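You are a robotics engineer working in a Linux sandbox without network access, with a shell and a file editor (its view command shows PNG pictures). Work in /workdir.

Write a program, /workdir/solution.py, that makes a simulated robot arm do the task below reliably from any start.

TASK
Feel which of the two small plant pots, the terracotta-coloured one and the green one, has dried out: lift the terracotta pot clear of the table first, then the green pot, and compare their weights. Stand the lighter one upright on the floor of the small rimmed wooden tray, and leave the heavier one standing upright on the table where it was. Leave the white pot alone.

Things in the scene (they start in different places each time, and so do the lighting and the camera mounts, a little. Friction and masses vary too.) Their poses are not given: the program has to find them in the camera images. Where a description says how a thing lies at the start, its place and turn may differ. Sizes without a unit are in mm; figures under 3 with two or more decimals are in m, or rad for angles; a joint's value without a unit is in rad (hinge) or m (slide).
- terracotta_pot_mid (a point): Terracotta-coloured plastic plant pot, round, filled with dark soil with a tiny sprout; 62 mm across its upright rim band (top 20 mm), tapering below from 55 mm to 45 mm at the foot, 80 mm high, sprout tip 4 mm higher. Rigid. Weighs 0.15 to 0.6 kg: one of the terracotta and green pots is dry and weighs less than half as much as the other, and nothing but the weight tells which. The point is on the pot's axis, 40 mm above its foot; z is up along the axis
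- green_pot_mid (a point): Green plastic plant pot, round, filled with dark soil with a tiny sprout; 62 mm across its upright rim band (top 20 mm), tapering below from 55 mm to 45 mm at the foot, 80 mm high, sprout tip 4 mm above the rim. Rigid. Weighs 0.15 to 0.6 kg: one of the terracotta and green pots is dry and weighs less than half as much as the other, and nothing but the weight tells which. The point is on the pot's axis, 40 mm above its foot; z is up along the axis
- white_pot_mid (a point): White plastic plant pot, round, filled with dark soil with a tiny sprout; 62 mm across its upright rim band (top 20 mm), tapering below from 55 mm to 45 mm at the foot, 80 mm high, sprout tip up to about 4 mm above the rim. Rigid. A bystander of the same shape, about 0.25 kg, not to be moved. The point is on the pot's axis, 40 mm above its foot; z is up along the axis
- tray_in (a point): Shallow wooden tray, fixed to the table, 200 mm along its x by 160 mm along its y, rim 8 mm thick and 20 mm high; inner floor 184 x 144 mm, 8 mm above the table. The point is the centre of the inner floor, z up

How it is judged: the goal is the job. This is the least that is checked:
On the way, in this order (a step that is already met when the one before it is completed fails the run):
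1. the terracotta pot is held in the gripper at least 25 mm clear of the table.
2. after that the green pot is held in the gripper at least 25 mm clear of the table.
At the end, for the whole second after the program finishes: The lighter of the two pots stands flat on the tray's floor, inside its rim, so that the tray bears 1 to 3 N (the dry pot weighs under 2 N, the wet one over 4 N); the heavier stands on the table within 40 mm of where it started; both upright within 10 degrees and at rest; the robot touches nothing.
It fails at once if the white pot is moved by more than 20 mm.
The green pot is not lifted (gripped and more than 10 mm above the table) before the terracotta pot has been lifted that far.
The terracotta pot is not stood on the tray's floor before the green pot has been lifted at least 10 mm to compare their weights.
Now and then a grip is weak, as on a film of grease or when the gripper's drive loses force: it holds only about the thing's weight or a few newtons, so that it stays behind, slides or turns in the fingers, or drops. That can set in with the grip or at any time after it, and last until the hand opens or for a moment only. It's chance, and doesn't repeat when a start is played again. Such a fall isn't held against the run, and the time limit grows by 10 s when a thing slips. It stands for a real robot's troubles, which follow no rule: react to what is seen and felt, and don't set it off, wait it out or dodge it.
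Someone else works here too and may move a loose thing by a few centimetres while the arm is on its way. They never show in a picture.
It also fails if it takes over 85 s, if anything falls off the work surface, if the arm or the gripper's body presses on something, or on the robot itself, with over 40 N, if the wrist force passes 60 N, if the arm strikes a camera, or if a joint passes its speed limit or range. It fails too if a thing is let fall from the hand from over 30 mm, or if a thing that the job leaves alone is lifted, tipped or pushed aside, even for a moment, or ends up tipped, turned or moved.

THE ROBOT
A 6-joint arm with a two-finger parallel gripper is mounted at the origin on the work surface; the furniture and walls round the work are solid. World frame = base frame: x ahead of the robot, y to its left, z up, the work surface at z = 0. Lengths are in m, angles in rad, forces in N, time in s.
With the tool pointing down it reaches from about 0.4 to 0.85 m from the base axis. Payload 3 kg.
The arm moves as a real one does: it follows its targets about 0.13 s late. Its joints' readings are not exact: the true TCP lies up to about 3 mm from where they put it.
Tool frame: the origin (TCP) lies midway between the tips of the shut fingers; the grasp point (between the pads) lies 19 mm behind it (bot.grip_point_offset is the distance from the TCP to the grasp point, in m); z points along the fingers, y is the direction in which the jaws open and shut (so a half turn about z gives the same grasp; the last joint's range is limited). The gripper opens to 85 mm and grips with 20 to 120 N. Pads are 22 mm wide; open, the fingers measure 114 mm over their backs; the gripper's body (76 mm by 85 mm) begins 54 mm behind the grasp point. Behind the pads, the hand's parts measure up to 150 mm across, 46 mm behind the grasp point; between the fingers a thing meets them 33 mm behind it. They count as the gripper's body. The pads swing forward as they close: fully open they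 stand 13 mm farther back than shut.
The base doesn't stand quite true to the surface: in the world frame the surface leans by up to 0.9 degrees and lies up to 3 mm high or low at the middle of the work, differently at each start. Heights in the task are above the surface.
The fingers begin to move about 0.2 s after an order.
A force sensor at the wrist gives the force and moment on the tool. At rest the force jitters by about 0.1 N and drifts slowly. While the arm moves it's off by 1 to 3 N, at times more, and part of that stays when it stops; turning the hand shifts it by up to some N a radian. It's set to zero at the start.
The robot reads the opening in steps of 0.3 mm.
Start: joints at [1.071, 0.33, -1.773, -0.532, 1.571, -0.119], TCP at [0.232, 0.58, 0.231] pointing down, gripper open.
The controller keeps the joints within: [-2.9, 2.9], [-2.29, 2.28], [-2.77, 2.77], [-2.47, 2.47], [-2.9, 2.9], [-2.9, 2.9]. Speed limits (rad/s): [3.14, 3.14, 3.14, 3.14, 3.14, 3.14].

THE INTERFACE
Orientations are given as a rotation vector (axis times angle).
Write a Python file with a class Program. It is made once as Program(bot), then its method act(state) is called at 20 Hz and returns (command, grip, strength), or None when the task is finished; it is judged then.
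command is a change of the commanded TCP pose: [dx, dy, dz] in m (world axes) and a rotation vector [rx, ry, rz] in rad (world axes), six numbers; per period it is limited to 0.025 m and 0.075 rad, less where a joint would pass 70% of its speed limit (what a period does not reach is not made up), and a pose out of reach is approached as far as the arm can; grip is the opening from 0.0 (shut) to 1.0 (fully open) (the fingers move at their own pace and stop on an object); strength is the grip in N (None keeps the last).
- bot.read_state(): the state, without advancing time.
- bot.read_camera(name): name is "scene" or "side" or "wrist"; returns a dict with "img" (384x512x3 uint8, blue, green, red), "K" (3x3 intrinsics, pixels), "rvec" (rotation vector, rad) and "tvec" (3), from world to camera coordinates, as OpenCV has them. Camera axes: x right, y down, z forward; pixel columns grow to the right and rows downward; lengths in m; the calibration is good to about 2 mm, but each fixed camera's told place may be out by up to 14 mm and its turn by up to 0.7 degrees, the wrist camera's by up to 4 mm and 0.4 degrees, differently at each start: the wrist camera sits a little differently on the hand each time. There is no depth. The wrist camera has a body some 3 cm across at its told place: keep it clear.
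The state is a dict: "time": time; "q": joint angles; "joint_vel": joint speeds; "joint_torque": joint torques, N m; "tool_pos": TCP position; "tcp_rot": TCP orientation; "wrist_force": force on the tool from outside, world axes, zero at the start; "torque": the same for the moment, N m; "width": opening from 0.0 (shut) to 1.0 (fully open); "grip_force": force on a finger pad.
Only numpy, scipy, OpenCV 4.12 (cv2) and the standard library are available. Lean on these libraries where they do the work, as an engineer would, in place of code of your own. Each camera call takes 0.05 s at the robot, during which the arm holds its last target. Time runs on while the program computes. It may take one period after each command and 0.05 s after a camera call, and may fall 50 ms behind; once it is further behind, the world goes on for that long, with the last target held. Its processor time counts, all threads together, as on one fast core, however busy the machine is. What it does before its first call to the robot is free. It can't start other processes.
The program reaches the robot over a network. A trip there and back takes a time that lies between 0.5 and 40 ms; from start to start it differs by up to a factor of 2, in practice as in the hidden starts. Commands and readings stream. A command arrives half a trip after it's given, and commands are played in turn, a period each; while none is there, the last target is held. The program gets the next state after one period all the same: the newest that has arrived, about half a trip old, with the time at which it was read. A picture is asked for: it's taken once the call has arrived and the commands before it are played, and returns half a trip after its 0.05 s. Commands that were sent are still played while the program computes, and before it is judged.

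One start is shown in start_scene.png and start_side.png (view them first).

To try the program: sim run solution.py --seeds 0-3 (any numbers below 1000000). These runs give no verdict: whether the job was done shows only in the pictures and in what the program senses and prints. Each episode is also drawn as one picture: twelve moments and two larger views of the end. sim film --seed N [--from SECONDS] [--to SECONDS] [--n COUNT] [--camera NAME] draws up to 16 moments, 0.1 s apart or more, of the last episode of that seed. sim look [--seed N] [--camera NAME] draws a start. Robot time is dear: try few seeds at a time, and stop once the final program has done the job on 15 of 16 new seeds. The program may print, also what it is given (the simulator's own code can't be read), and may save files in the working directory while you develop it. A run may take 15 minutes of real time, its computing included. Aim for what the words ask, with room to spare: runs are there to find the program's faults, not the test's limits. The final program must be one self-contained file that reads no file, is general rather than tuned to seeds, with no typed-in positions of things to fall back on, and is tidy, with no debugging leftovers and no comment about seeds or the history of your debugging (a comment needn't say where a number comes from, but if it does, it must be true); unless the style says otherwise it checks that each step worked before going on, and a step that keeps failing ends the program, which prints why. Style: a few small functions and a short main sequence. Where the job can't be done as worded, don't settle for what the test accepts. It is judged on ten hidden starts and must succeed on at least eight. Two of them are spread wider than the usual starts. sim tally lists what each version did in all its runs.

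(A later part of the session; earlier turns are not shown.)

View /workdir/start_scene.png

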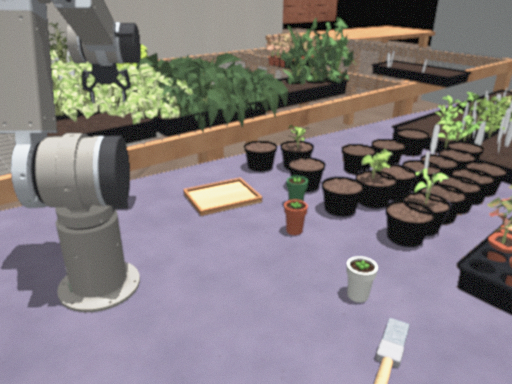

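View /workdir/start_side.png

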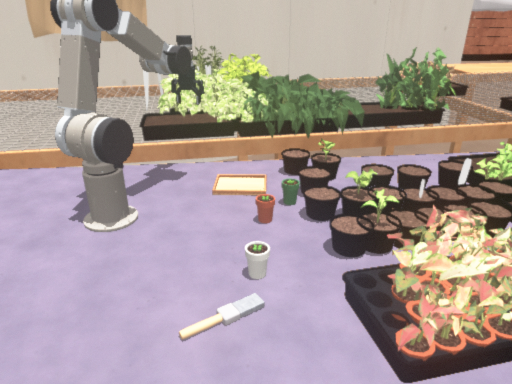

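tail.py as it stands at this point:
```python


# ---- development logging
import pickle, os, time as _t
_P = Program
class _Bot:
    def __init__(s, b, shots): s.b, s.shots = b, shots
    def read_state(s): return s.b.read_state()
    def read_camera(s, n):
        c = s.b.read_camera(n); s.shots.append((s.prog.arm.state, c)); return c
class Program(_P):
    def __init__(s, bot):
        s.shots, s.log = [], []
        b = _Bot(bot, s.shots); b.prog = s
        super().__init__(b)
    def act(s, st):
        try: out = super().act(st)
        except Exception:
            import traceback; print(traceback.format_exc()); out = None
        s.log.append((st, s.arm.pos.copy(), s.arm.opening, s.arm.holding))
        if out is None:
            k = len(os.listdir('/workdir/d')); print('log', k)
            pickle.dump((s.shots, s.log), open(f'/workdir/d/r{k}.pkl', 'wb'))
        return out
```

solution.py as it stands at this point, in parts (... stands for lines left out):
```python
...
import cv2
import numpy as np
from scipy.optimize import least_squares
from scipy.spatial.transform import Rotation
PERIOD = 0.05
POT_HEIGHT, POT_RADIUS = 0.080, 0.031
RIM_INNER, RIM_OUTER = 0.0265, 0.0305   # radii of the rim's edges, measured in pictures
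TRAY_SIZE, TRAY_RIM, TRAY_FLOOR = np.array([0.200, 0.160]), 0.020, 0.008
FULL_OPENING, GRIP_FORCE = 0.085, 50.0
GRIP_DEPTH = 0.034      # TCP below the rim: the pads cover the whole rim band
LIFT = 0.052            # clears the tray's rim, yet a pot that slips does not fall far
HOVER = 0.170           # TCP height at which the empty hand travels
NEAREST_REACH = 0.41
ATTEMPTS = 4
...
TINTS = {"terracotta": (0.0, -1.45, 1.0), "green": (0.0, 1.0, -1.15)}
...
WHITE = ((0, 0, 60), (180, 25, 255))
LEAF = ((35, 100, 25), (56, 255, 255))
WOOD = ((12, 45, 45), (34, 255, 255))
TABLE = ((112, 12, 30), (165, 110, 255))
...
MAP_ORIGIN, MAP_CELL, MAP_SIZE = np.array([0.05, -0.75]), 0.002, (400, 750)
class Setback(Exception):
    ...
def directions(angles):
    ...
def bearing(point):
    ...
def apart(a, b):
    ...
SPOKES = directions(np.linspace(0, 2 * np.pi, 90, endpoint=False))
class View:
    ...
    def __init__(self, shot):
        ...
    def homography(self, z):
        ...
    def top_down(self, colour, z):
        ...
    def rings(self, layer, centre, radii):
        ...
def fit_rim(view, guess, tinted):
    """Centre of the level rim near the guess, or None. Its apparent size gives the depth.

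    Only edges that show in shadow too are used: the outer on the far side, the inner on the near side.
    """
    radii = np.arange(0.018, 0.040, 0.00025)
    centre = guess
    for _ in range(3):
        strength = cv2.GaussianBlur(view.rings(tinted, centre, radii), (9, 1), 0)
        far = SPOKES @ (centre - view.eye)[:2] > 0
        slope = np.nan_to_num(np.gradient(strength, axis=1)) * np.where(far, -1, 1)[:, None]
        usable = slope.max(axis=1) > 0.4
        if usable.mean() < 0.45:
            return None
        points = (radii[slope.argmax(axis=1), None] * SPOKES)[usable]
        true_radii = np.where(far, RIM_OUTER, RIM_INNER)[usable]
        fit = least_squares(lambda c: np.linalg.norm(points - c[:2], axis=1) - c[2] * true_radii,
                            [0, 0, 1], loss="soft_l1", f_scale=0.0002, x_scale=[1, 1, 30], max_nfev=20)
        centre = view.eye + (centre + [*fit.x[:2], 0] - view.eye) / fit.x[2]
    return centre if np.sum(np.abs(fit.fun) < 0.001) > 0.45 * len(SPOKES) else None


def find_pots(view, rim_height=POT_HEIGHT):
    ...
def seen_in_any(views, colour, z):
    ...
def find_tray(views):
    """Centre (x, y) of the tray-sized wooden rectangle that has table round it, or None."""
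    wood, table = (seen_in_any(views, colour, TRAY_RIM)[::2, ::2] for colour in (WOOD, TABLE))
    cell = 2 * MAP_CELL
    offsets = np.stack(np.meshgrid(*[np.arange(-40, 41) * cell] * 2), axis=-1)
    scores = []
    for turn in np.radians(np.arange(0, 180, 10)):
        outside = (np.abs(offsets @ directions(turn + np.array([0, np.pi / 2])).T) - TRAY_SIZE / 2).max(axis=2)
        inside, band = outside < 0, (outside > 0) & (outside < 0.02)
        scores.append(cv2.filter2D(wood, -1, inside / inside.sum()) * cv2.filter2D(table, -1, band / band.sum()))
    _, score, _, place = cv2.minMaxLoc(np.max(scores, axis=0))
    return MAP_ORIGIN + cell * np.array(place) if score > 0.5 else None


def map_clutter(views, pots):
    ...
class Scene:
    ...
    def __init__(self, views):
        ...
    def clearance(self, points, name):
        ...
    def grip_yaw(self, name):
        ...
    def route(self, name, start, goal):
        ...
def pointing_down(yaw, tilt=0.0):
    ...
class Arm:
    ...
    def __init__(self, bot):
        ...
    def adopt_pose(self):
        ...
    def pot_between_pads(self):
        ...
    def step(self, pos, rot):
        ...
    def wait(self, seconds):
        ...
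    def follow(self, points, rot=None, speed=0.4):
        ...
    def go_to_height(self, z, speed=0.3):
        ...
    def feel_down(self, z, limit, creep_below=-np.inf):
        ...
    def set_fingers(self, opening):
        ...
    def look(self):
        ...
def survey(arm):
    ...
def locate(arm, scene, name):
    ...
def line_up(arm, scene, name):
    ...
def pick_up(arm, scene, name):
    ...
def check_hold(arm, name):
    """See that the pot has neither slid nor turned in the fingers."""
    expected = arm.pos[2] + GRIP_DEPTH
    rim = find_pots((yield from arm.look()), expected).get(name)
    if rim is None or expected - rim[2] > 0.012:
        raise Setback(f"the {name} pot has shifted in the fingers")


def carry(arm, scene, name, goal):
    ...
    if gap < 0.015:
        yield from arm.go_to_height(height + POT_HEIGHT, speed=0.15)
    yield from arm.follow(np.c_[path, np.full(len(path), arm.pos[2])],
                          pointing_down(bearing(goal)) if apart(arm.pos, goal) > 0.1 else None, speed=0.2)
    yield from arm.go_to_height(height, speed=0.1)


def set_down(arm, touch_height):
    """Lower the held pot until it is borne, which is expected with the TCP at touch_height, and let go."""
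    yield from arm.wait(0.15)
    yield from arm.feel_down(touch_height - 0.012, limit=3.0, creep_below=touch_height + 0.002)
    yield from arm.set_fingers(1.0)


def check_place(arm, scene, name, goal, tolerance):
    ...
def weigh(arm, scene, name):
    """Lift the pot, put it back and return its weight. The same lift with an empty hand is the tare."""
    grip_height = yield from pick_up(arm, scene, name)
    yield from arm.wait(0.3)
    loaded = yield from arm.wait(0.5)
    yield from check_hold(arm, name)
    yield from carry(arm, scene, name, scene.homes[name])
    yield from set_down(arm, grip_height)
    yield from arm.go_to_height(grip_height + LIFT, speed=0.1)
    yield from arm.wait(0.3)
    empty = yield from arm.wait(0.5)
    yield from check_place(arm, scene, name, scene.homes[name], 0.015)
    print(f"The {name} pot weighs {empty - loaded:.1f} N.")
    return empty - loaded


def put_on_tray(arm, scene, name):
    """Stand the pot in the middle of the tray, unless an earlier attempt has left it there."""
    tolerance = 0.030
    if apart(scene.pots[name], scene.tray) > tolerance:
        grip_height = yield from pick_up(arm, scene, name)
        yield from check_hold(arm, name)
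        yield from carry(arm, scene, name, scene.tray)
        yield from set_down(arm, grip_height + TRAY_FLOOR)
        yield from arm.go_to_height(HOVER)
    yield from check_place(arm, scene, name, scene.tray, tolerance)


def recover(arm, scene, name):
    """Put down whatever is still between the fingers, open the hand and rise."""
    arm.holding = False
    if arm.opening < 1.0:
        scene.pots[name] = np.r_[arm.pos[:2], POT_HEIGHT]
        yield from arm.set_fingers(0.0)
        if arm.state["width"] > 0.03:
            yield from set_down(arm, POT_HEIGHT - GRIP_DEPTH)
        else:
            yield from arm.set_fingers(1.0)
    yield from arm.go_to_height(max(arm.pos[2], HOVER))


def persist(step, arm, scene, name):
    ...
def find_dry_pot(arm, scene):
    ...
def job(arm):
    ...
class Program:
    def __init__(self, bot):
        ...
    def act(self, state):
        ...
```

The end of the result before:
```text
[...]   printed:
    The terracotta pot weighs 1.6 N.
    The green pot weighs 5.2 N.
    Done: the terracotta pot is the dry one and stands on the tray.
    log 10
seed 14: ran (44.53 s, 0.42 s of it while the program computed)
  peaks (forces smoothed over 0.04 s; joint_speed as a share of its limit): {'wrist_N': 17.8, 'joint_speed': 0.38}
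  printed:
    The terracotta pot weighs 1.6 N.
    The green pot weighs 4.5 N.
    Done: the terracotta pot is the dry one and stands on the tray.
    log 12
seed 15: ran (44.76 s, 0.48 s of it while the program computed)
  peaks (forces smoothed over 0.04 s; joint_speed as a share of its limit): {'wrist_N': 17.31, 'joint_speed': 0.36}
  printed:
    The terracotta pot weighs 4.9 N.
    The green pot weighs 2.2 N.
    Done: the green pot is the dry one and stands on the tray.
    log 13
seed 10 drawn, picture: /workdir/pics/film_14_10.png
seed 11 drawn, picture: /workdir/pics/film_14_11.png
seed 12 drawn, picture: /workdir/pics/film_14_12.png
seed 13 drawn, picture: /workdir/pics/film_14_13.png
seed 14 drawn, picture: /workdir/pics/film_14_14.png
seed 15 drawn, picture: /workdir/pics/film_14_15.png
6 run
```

```bash
cd /workdir; python3 pl.py 9 | tail -n +5; python3 pl.py 11
```

View /workdir/m.png

```text
4 6.03 [ 0.3625 -0.3723  0.3807] 1.0 {'white': array([ 0.4702, -0.2611,  0.08  ]), 'terracotta': array([ 0.473 , -0.1567,  0.0813])}
5 8.23 [ 0.4724 -0.1603  0.1714] 1.0 {'white': array([ 0.4691, -0.2662,  0.08  ]), 'terracotta': array([ 0.4735, -0.1613,  0.0843])}
6 9.24 [ 0.4739 -0.16    0.093 ] 1.0 {'terracotta': array([ 0.4735, -0.1614,  0.0845])}
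7 13.6 [ 0.4734 -0.1613  0.1023] 0.71 {'terracotta': array([ 0.4743, -0.1612,  0.1359])}
8 18.82 [ 0.4735 -0.161   0.1023] 1.0 {'terracotta': array([ 0.4746, -0.1619,  0.0844])}
9 21.18 [0.465  0.0623 0.1726] 1.0 {'green': array([0.4662, 0.0628, 0.0839])}
10 22.2 [0.4664 0.063  0.0928] 1.0 {'green': array([0.4664, 0.0627, 0.0837])}
11 26.67 [0.4664 0.0633 0.1019] 0.7 {'green': array([0.4663, 0.0639, 0.1347])}
12 31.88 [0.4664 0.063  0.1019] 1.0 {'green': array([0.4671, 0.0635, 0.0838])}
13 34.25 [ 0.4749 -0.1612  0.1714] 1.0 {'white': array([ 0.469, -0.266,  0.08 ]), 'terracotta': array([ 0.4746, -0.1617,  0.0841])}
14 35.27 [ 0.4756 -0.1619  0.0934] 1.0 {'terracotta': array([ 0.4746, -0.1618,  0.0845])}
15 38.83 [ 0.4735 -0.1618  0.1012] 0.71 {'terracotta': array([ 0.4743, -0.1616,  0.1353])}
16 48.04 [0.3845 0.3532 0.1686] 1.0 {'terracotta': array([0.3858, 0.3561, 0.0877])}
0 1.39 [0.3625 0.374  0.3814] 1.0 {}
1 2.56 [0.4767 0.2025 0.3791] 1.0 {'green': array([ 0.4285, -0.0636,  0.0802]), 'terracotta': array([ 0.5649, -0.0154,  0.0782])}
2 3.73 [0.5197 0.0006 0.3805] 1.0 {'green': array([ 0.426 , -0.0643,  0.0766]), 'terracotta': array([ 0.5622, -0.0146,  0.0737])}
3 4.89 [ 0.4789 -0.2019  0.3807] 1.0 {'white': array([ 0.4452, -0.297 ,  0.08  ]), 'green': array([ 0.4238, -0.0624,  0.0736]), 'terracotta': array([ 0.561 , -0.0105,  0.0696])}
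4 6.06 [ 0.3624 -0.3724  0.3807] 1.0 {'white': array([ 0.4442, -0.2952,  0.08  ])}
5 8.89 [ 0.5618 -0.0148  0.1704] 1.0 {'green': array([ 0.4223, -0.0627,  0.0717]), 'terracotta': array([ 0.5628, -0.0126,  0.0763])}
6 9.95 [ 0.5643 -0.0127  0.086 ] 1.0 {'terracotta': array([ 0.5631, -0.0121,  0.0762])}
7 14.42 [ 0.5631 -0.0118  0.0943] 0.69 {'terracotta': array([ 0.5639, -0.0125,  0.1153])}
8 18.68 [ 0.562  -0.0115  0.1692] 1.0 {'terracotta': array([ 0.5652, -0.0134,  0.0764])}
9 19.74 [ 0.5665 -0.0122  0.0869] 1.0 {'terracotta': array([ 0.5653, -0.0128,  0.0762])}
10 24.21 [ 0.5653 -0.0129  0.0944] 0.7 {'terracotta': array([ 0.5654, -0.0133,  0.1276])}
11 29.48 [ 0.5653 -0.012   0.0944] 1.0 {'terracotta': array([ 0.566 , -0.0135,  0.0763])}
12 30.94 [ 0.4236 -0.0611  0.1713] 1.0 {'green': array([ 0.4258, -0.0619,  0.0762])}
13 32.01 [ 0.4264 -0.0632  0.0863] 1.0 {'green': array([ 0.4264, -0.0613,  0.0761])}
14 36.48 [ 0.4263 -0.0611  0.0942] 0.7 {'green': array([ 0.4265, -0.0617,  0.1275])}
15 41.68 [ 0.4264 -0.0608  0.0942] 1.0 {'green': array([ 0.427 , -0.0621,  0.0762])}
16 42.6 [ 0.427  -0.061   0.1703] 1.0 {'green': array([ 0.4266, -0.0627,  0.0762])}
17 43.67 [ 0.4287 -0.0616  0.0868] 1.0 {'green': array([ 0.4269, -0.0621,  0.0761])}
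18 47.33 [ 0.4255 -0.0615  0.093 ] 0.7 {'green': array([ 0.4258, -0.0622,  0.1261])}
19 53.45 [0.4401 0.1897 0.1684] 1.0 {'green': array([0.4432, 0.189 , 0.0816])}
```

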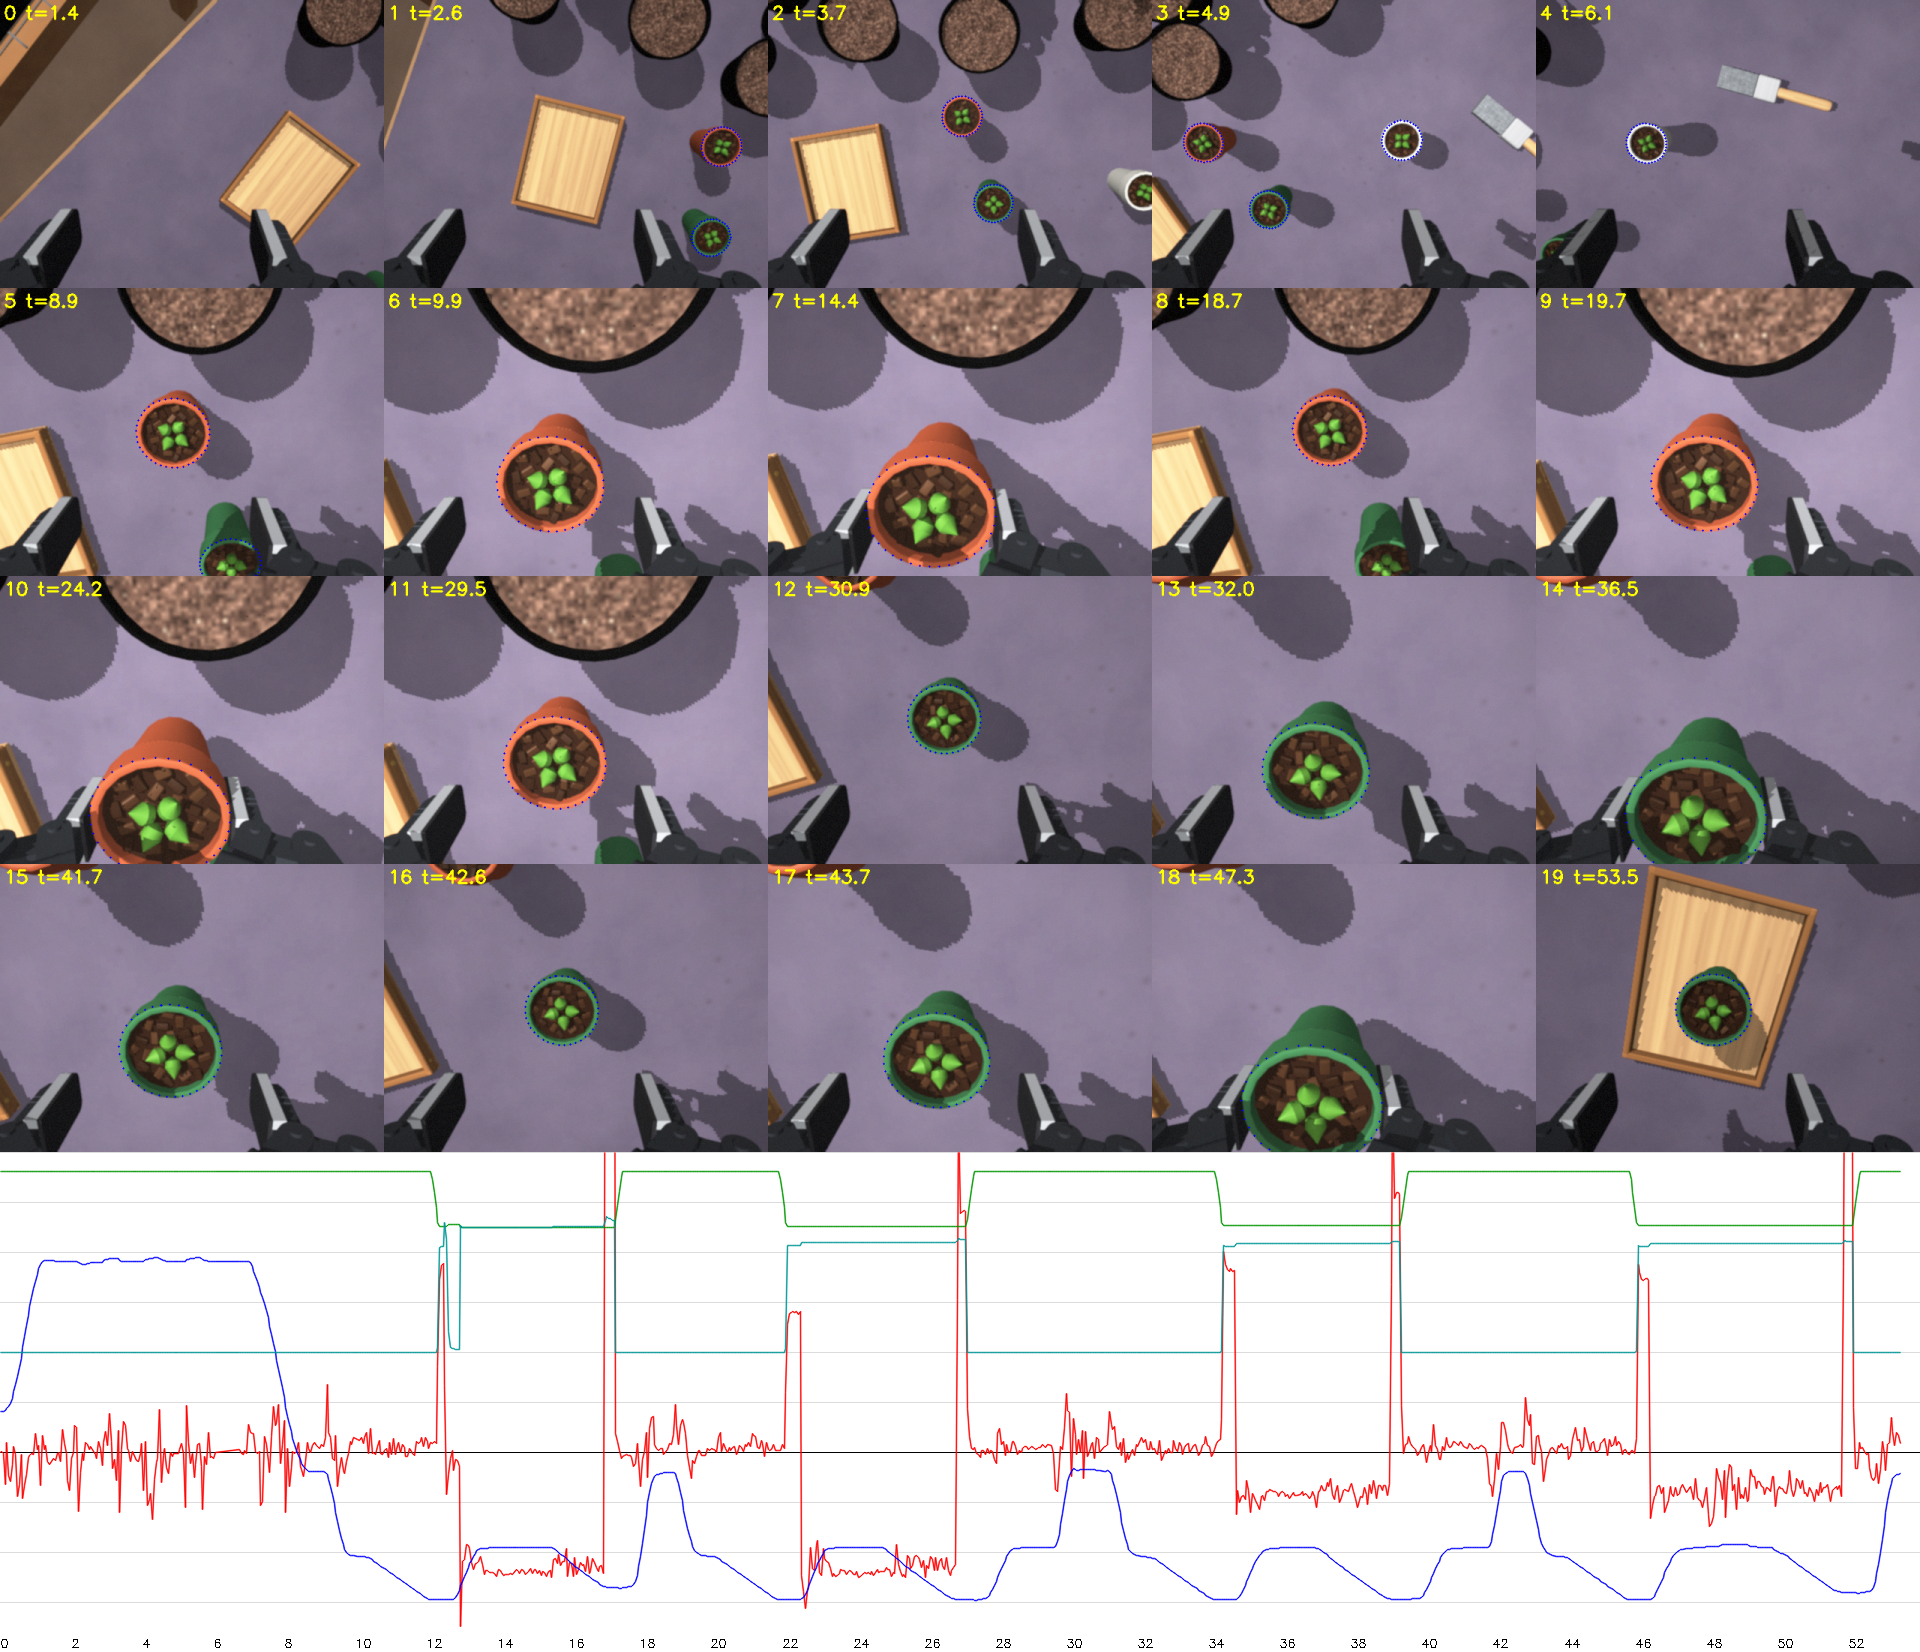

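```bash
cd /workdir; python3 - <<'E'
s=open('solution.py').read()
s=s.replace('''"""See that the pot has neither slid nor turned in the fingers."""''','''"""See that the pot has neither turned nor slid much in the fingers. Returns how far it has slid."""''')
s=s.replace('''shifted in the fingers")
''','''shifted in the fingers")
    return max(expected - rim[2], 0.0)
''')
s=s.replace('''def set_down(arm, touch_height):
    """Lower the held pot until it is borne, which is expected with the TCP at touch_height, and let go."""''','''def set_down(arm, touch_height, slid):
    """Lower the held pot until it is borne, and let go. It should touch with the TCP at touch_height,
    or higher by as much as it may have slid."""''')
s=s.replace("creep_below=touch_height + 0.002","creep_below=touch_height + slid + 0.002")
s=s.replace("    yield from check_hold(arm, name)","    slid = yield from check_hold(arm, name)")
s=s.replace("set_down(arm, grip_height)","set_down(arm, grip_height, slid)").replace("grip_height + TRAY_FLOOR)","grip_height + TRAY_FLOOR, slid)").replace("set_down(arm, POT_HEIGHT - GRIP_DEPTH)","set_down(arm, POT_HEIGHT - GRIP_DEPTH, slid=GRIP_DEPTH)")
open('solution.py','w').write(s)
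E
cat > mg.py <<'E'
import pickle,numpy as np,cv2,sys,glob
src=open('solution.py').read().replace("    return centre if np.sum","    Q.append((round(float(usable.mean()),2),round(float(np.mean(np.abs(fit.fun)<.001)*usable.mean()),2)))\n    return centre if np.sum").replace("    _, score, _, place = cv2.minMaxLoc(np.max(scores, axis=0))","    _, score, _, place = cv2.minMaxLoc(np.max(scores, axis=0)); Q.append(round(score,2))")
Q=[];exec(src)
for k in sys.argv[1:]:
    shots,log=pickle.load(open(f'd/r{k}.pkl','rb')); o=[]
    for st,c in shots:
        if .5<st['width']<.9:
            Q.clear(); z=st['tool_pos'][2]+GRIP_DEPTH; f=find_pots(View(c),z); o.append((Q[:],[round(1000*(z-p[2]),1).item() for p in f.values()]))
    Q.clear(); S=Scene([View(c) for _,c in shots[:5]])
    q=np.array([l[0]['q'] for l in log])
    mv={}
    for st,c in shots[5:]:
        if st['width']>.9:
            for n,p in find_pots(View(c)).items():
                if apart(p,S.tray)>.06 and n in S.pots: mv[n]=max(mv.get(n,0),int(1000*apart(p,S.pots[n])))
    print(k,'tray',[x for x in Q if isinstance(x,float)],'q3',q[:,2].min().round(2),mv,o)
E
python3 mg.py 6 7 8 9 10 11 12 13
cat > inj.py <<'E'

_Q = Program
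_carry = carry
_st = {'n': 0}
def carry(arm, scene, name, goal):
    if goal is scene.tray and not _st['n']:
        _st['n'] = 1; _st['goal'] = goal; _st['at'] = DIST
    yield from _carry(arm, scene, name, goal)
class Program(_Q):
    def act(s, st):
        out = super().act(st)
        if out is not None and _st['n']:
            if _st['n'] == 1 and apart(s.arm.pos, _st['goal']) < _st['at']: _st['n'] = 2; print('inject', st['time'])
            if 2 <= _st['n'] < 8:
                _st['n'] += 1; out = (out[0], 0.9, out[2])
        return out
E
(cat solution.py tail.py; echo "DIST=0.24"; cat inj.py) > dev2.py; sim run dev2.py --seeds 16
(cat solution.py tail.py; echo "DIST=0.15"; cat inj.py) > dev3.py; sim run dev3.py --seeds 17
```

```text
6 tray [0.93] q3 -2.52 {'terracotta': 1, 'green': 3} [([(0.81, 0.71), (0.63, 0.63)], [-3.9]), ([(0.71, 0.63)], [-7.0]), ([(0.89, 0.76), (0.64, 0.64)], [-0.1]), ([(0.94, 0.77)], [1.0])]
7 tray [0.79] q3 -2.61 {'green': 5, 'terracotta': 2, 'white': 1} [([(0.94, 0.74)], [4.2]), ([(0.82, 0.73)], [2.7]), ([(0.91, 0.84)], [5.3]), ([(0.98, 0.21), (0.97, 0.83)], [5.7])]
8 tray [0.94] q3 -2.55 {'terracotta': 2, 'green': 3} [([(0.89, 0.7)], [2.4]), ([(0.94, 0.19), (0.82, 0.77)], [1.5]), ([(0.83, 0.16), (0.82, 0.74)], [1.7])]
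9 tray [0.91] q3 -2.45 {'white': 2, 'terracotta': 3, 'green': 3} [([(0.84, 0.76)], [0.4]), ([(0.78, 0.18), (0.8, 0.76)], [1.3]), ([(0.84, 0.76)], [-0.1])]
10 tray [0.98] q3 -2.51 {'terracotta': 2, 'green': 1} [([(0.89, 0.76)], [1.9]), ([(0.84, 0.78)], [2.0]), ([(0.97, 0.78)], [4.0])]
11 tray [0.99] q3 -2.58 {'green': 4, 'terracotta': 3} [([(1.0, 1.0)], [13.0]), ([(0.84, 0.77)], [0.8]), ([(0.99, 0.28), (0.82, 0.77)], [0.7]), ([(1.0, 0.19), (0.84, 0.77)], [0.9])]
12 tray [0.88] q3 -2.56 {'terracotta': 2, 'green': 2} [([(0.88, 0.78)], [2.9]), ([(0.79, 0.74)], [1.4]), ([(0.86, 0.76)], [0.9])]
13 tray [0.99] q3 -2.5 {'terracotta': 6, 'green': 6} [([(0.91, 0.77)], [1.0]), ([(0.79, 0.77)], [0.9]), ([(0.82, 0.79)], [1.2])]
seed 16: ran (55.4 s, 0.62 s of it while the program computed)
  peaks (forces smoothed over 0.04 s; joint_speed as a share of its limit): {'wrist_N': 13.69, 'joint_speed': 0.29}
  printed:
    The terracotta pot weighs 1.7 N.
    The green pot weighs 4.5 N.
    inject 39.7667
    put_on_tray, attempt 1: the pot slipped out of the hand.
    Done: the terracotta pot is the dry one and stands on the tray.
    log 14
seed 16 drawn, picture: /workdir/pics/film_15_16.png
1 run
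seed 17: ran (47.78 s, 0.52 s of it while the program computed)
  peaks (forces smoothed over 0.04 s; joint_speed as a share of its limit): {'wrist_N': 13.4, 'joint_speed': 0.32}
  printed:
    The terracotta pot weighs 2.2 N.
    The green pot weighs 4.9 N.
    inject 38.5167
    put_on_tray, attempt 1: the pot slipped out of the hand.
    put_on_tray, attempt 2: the terracotta pot is not seen standing upright.
    put_on_tray, attempt 3: the terracotta pot is not seen standing upright.
    put_on_tray, attempt 4: the terracotta pot is not seen standing upright.
    Stopped: put_on_tray keeps failing with the terracotta pot.
    log 15
seed 17 drawn, picture: /workdir/pics/film_16_17.png
1 run
```

View /workdir/pics/film_16_17.png

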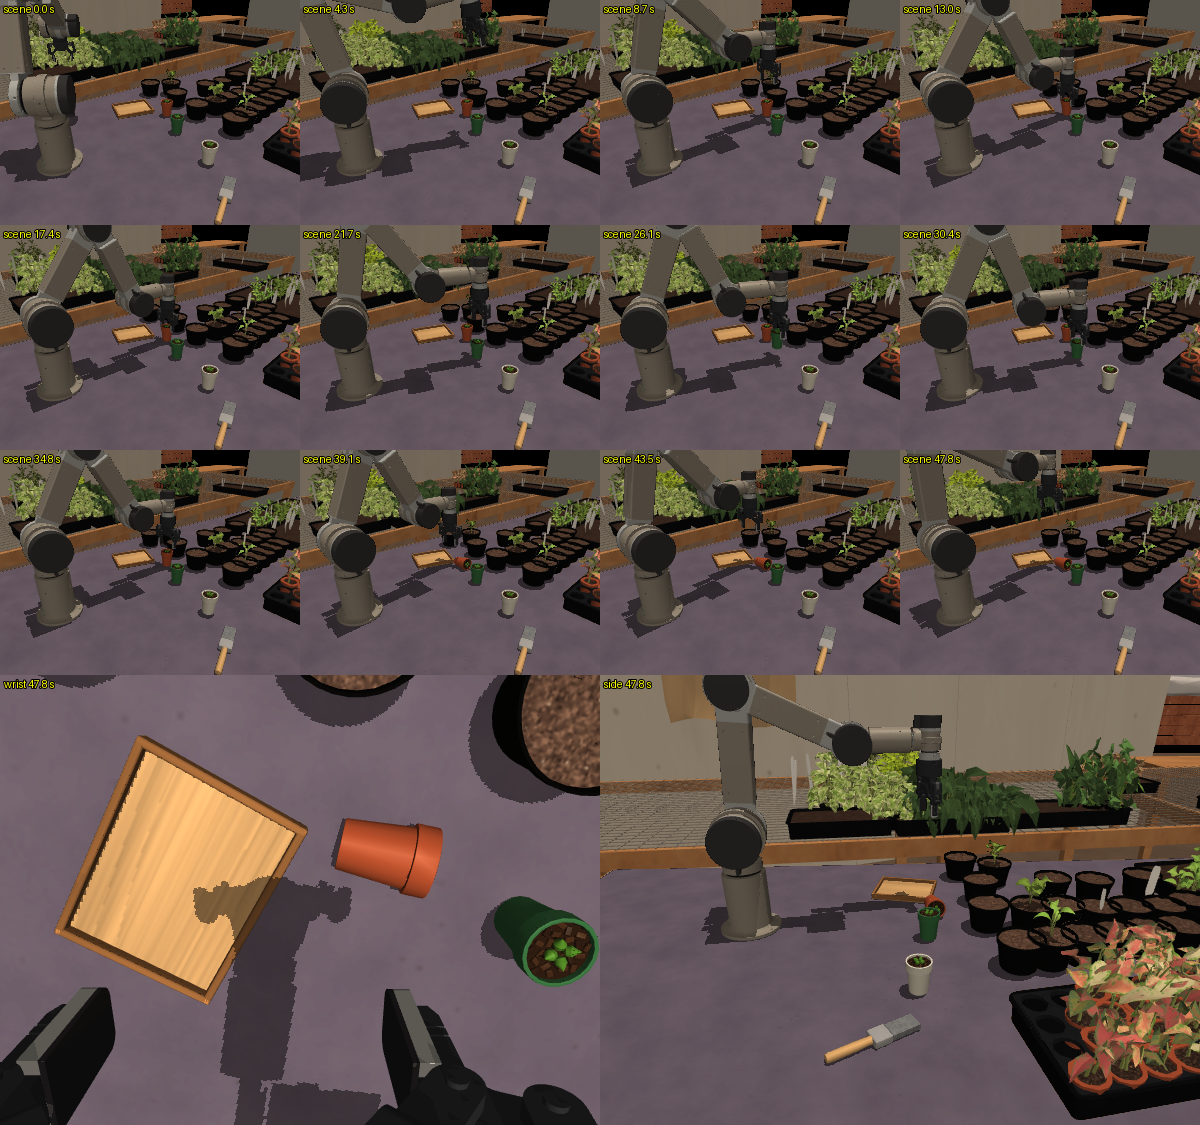

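```bash
cd /workdir; cat > mg2.py <<'E'
import pickle,numpy as np,cv2,sys,glob
src=open('solution.py').read().replace("    return centre if np.sum","    Q.append((np.sum(np.abs(fit.fun)<.001)/90,np.sum(np.abs(fit.fun[true_radii==RIM_INNER])<.001)/90,centre[2]-guess[2]))\n    return centre if np.sum")
Q=[];exec(src)
rows=[]
for k in sys.argv[1:]:
    shots,log=pickle.load(open(f'd/r{k}.pkl','rb'))
    for i,(st,c) in enumerate(shots):
        view=View(c); z=st['tool_pos'][2]+GRIP_DEPTH if .5<st['width']<.9 else .08
        leaves = cv2.GaussianBlur(view.top_down(LEAF, z), (0, 0), 0.009 / MAP_CELL)
        _, _, stats, centres = cv2.connectedComponentsWithStats(np.uint8(leaves > 0.18))
        for sp in centres[stats[:, 4] * MAP_CELL ** 2 < np.pi * POT_RADIUS ** 2]:
            g=np.r_[MAP_ORIGIN + MAP_CELL * sp, z]; r=[int(k),i]
            for t in TINTS.values():
                Q.clear(); fit_rim(view,g,np.maximum(view.img@np.float32(t),0)); r+=list(Q[0]) if Q else [0,0,0]
            w=(view.rings(cv2.inRange(view.hsv,*WHITE),g,np.arange(.023,.035,.0005))>127).sum(1)
            rows.append(r+[np.mean(w>=4),leaves[int(sp[1]),int(sp[0])]])
R=np.array(rows); np.set_printoptions(precision=2,suppress=True,linewidth=200)
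S=R[:,[2,5,8]]; b=S.argmax(1)
for j in range(3):
    m=(b==j)&(S.max(1)>.45); print(j,m.sum()); print(np.percentile(R[m][:,2:],[0,5,50,95,100],axis=0))
print(R[S.max(1)<=.6])
E
python3 mg2.py 6 7 8 9 10 11 12 13 14 15
```

```text
0 109
[[ 0.52  0.36 -0.01  0.    0.    0.    0.    0.41]
 [ 0.72  0.48 -0.    0.    0.    0.    0.    0.45]
 [ 1.    0.5  -0.    0.    0.    0.    0.    0.49]
 [ 1.    0.5   0.01  0.    0.    0.    0.17  0.55]
 [ 1.    0.5   0.01  0.    0.    0.    0.26  0.58]]
1 108
[[ 0.    0.   -0.28  0.5   0.24 -0.05  0.    0.28]
 [ 0.    0.   -0.22  0.63  0.34 -0.    0.    0.43]
 [ 0.    0.    0.    1.    0.5   0.    0.    0.49]
 [ 0.23  0.1   0.    1.    0.5   0.01  0.18  0.56]
 [ 0.28  0.13  0.    1.    0.5   0.02  0.4   0.58]]
2 38
[[ 0.    0.   -0.22  0.    0.    0.    0.62  0.4 ]
 [ 0.    0.   -0.03  0.    0.    0.    0.65  0.41]
 [ 0.    0.    0.    0.    0.    0.    1.    0.48]
 [ 0.03  0.01  0.    0.    0.    0.    1.    0.54]
 [ 0.19  0.09  0.    0.    0.    0.    1.    0.56]]
[[ 7.    5.    0.1   0.07 -0.13  0.6   0.42  0.    0.    0.5 ]
 [ 7.   11.    0.    0.    0.    0.    0.    0.    0.    0.26]
 [ 7.   15.    0.    0.    0.    0.    0.    0.    0.    0.25]
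 [ 7.   16.    0.    0.    0.    0.    0.    0.    0.03  0.21]
 [ 8.    5.    0.    0.    0.    0.    0.    0.    0.    0.46]
 [ 8.    9.    0.    0.    0.    0.    0.    0.    0.    0.49]
 [ 8.   13.    0.    0.    0.    0.    0.    0.    0.    0.45]
 [ 9.    3.    0.    0.    0.    0.54  0.24  0.02  0.36  0.39]
 [ 9.    7.    0.    0.    0.    0.    0.    0.    0.    0.26]
 [ 9.   15.    0.    0.    0.    0.    0.    0.    0.    0.27]
 [11.    5.    0.16  0.1  -0.13  0.5   0.42 -0.01  0.    0.55]
 [11.    8.    0.    0.    0.    0.44  0.4  -0.01  0.01  0.56]
 [12.    1.    0.    0.    0.    0.    0.    0.    0.    0.54]
 [13.    3.    0.    0.    0.    0.6   0.5   0.    0.    0.48]
 [14.   10.    0.52  0.38  0.01  0.    0.    0.    0.    0.49]
 [14.   11.    0.28  0.19 -0.07  0.    0.    0.    0.    0.27]
 [14.   12.    0.57  0.39  0.    0.    0.    0.    0.    0.48]]
```

```bash
cd /workdir; sed -i 's/usable.mean() < 0.45/usable.mean() < 0.5/; s/> 0.45 \* len(SPOKES)/> 0.5 * len(SPOKES)/' solution.py; sim run solution.py --seeds 100-107
```

```text
seed 100: ran (52.21 s, 0.48 s of it while the program computed)
  peaks (forces smoothed over 0.04 s; joint_speed as a share of its limit): {'wrist_N': 13.71, 'joint_speed': 0.33}
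  printed:
    The terracotta pot weighs 1.9 N.
    The green pot weighs 4.9 N.
    put_on_tray, attempt 1: the pot slipped out of the hand.
    Done: the terracotta pot is the dry one and stands on the tray.
seed 101: ran (44.2 s, 0.49 s of it while the program computed)
  peaks (forces smoothed over 0.04 s; joint_speed as a share of its limit): {'wrist_N': 20.61, 'joint_speed': 0.35}
  printed:
    The terracotta pot weighs 5.1 N.
    The green pot weighs 1.9 N.
    Done: the green pot is the dry one and stands on the tray.
seed 102: ran (70.23 s, 0.63 s of it while the program computed)
  peaks (forces smoothed over 0.04 s; joint_speed as a share of its limit): {'wrist_N': 12.5, 'joint_speed': 0.41}
  printed:
    weigh, attempt 1: the terracotta pot has shifted in the fingers.
    The terracotta pot weighs 4.5 N.
    weigh, attempt 1: the green pot has shifted in the fingers.
    The green pot weighs 1.7 N.
    Done: the green pot is the dry one and stands on the tray.
seed 103: ran (46.12 s, 0.5 s of it while the program computed)
  peaks (forces smoothed over 0.04 s; joint_speed as a share of its limit): {'wrist_N': 13.57, 'joint_speed': 0.38}
  printed:
    The terracotta pot weighs 1.6 N.
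    The green pot weighs 4.5 N.
    Done: the terracotta pot is the dry one and stands on the tray.
seed 104: ran (44.45 s, 0.53 s of it while the program computed)
  peaks (forces smoothed over 0.04 s; joint_speed as a share of its limit): {'wrist_N': 16.04, 'joint_speed': 0.39}
  printed:
    The terracotta pot weighs 1.8 N.
    The green pot weighs 4.8 N.
    Done: the terracotta pot is the dry one and stands on the tray.
seed 105: ran (45.64 s, 0.53 s of it while the program computed)
  peaks (forces smoothed over 0.04 s; joint_speed as a share of its limit): {'wrist_N': 14.2, 'joint_speed': 0.42}
  printed:
    The terracotta pot weighs 4.2 N.
    The green pot weighs 1.8 N.
    Done: the green pot is the dry one and stands on the tray.
seed 106: ran (45.54 s, 0.41 s of it while the program computed)
  peaks (forces smoothed over 0.04 s; joint_speed as a share of its limit): {'wrist_N': 15.8, 'joint_speed': 0.38}
  printed:
    The terracotta pot weighs 4.4 N.
    The green pot weighs 1.5 N.
    Done: the green pot is the dry one and stands on the tray.
seed 107: ran (45.78 s, 0.45 s of it while the program computed)
  peaks (forces smoothed over 0.04 s; joint_speed as a share of its limit): {'wrist_N': 15.52, 'joint_speed': 0.3}
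  printed:
    The terracotta pot weighs 1.5 N.
    The green pot weighs 5.4 N.
    Done: the terracotta pot is the dry one and stands on the tray.
seed 100 drawn, picture: /workdir/pics/film_24_100.png
seed 101 drawn, picture: /workdir/pics/film_24_101.png
seed 102 drawn, picture: /workdir/pics/film_24_102.png
seed 103 drawn, picture: /workdir/pics/film_24_103.png
seed 104 drawn, picture: /workdir/pics/film_24_104.png
seed 105 drawn, picture: /workdir/pics/film_24_105.png
seed 106 drawn, picture: /workdir/pics/film_24_106.png
seed 107 drawn, picture: /workdir/pics/film_24_107.png
8 run
```

View /workdir/pics/film_24_102.png

View /workdir/pics/film_24_100.png

```bash
cd /workdir; sim film --seed 102 --from 11 --to 19 --n 16 --camera wrist; sim film --seed 102 --from 34 --to 42 --n 16 --camera wrist
```

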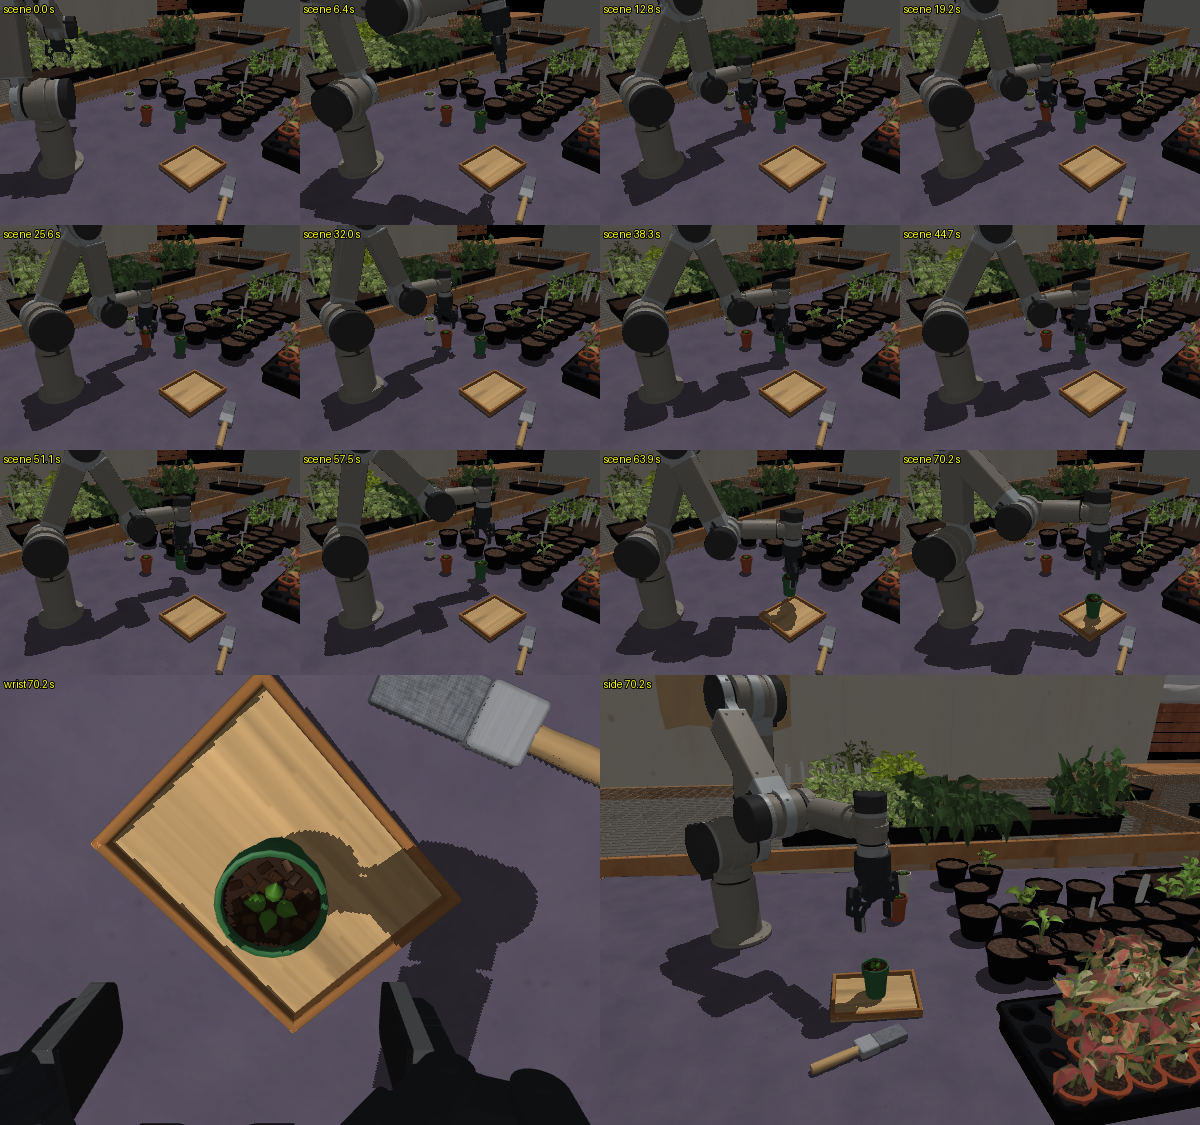

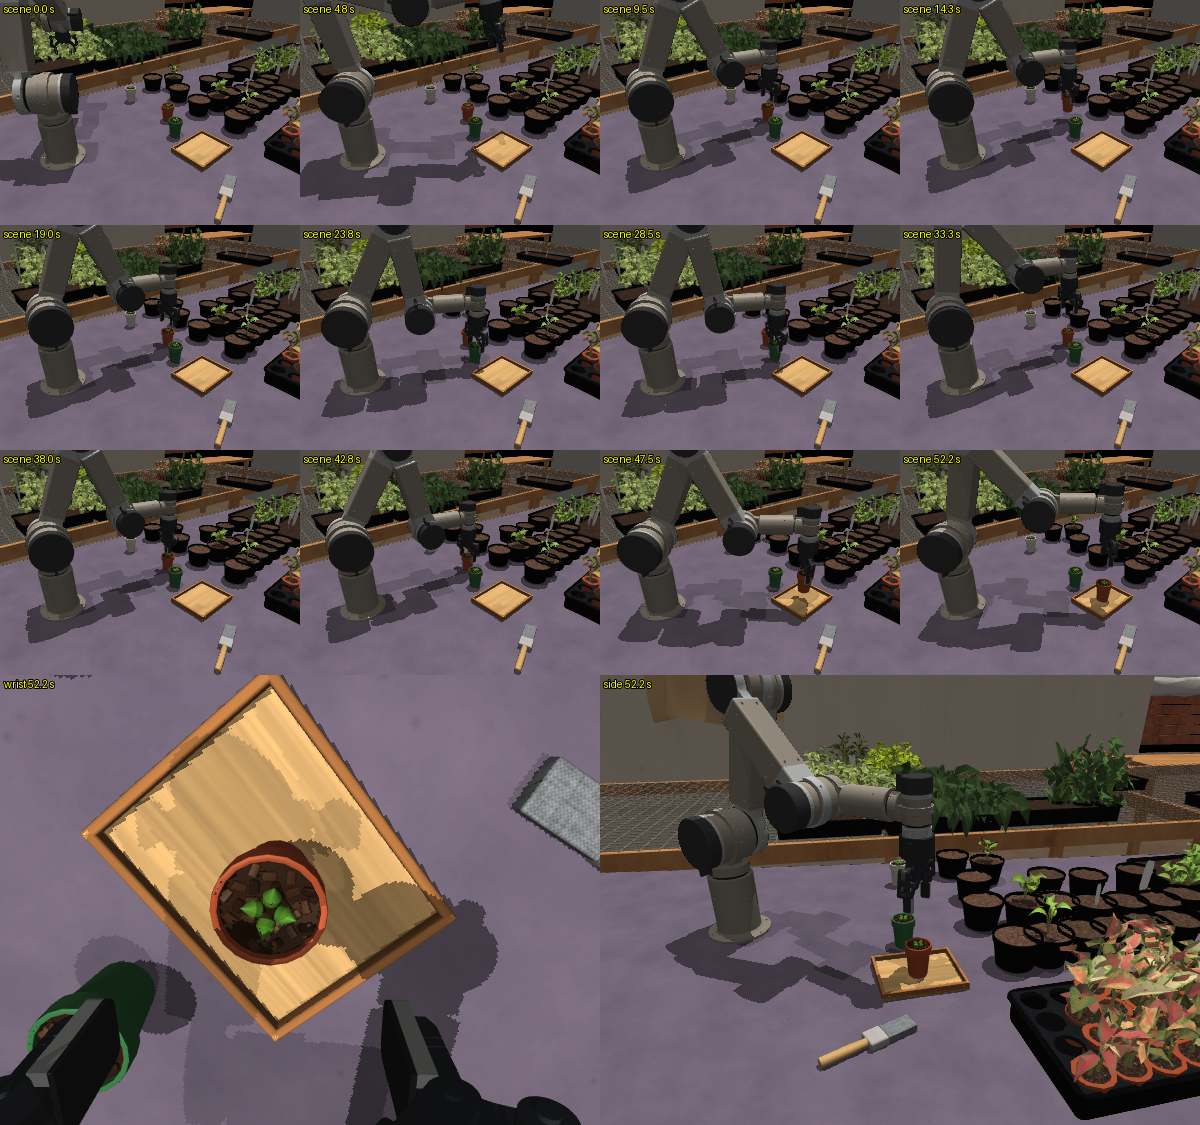

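```text
picture: /workdir/pics/part_0_102.png
picture: /workdir/pics/part_1_102.png
```

View /workdir/pics/part_0_102.png

View /workdir/pics/part_1_102.png

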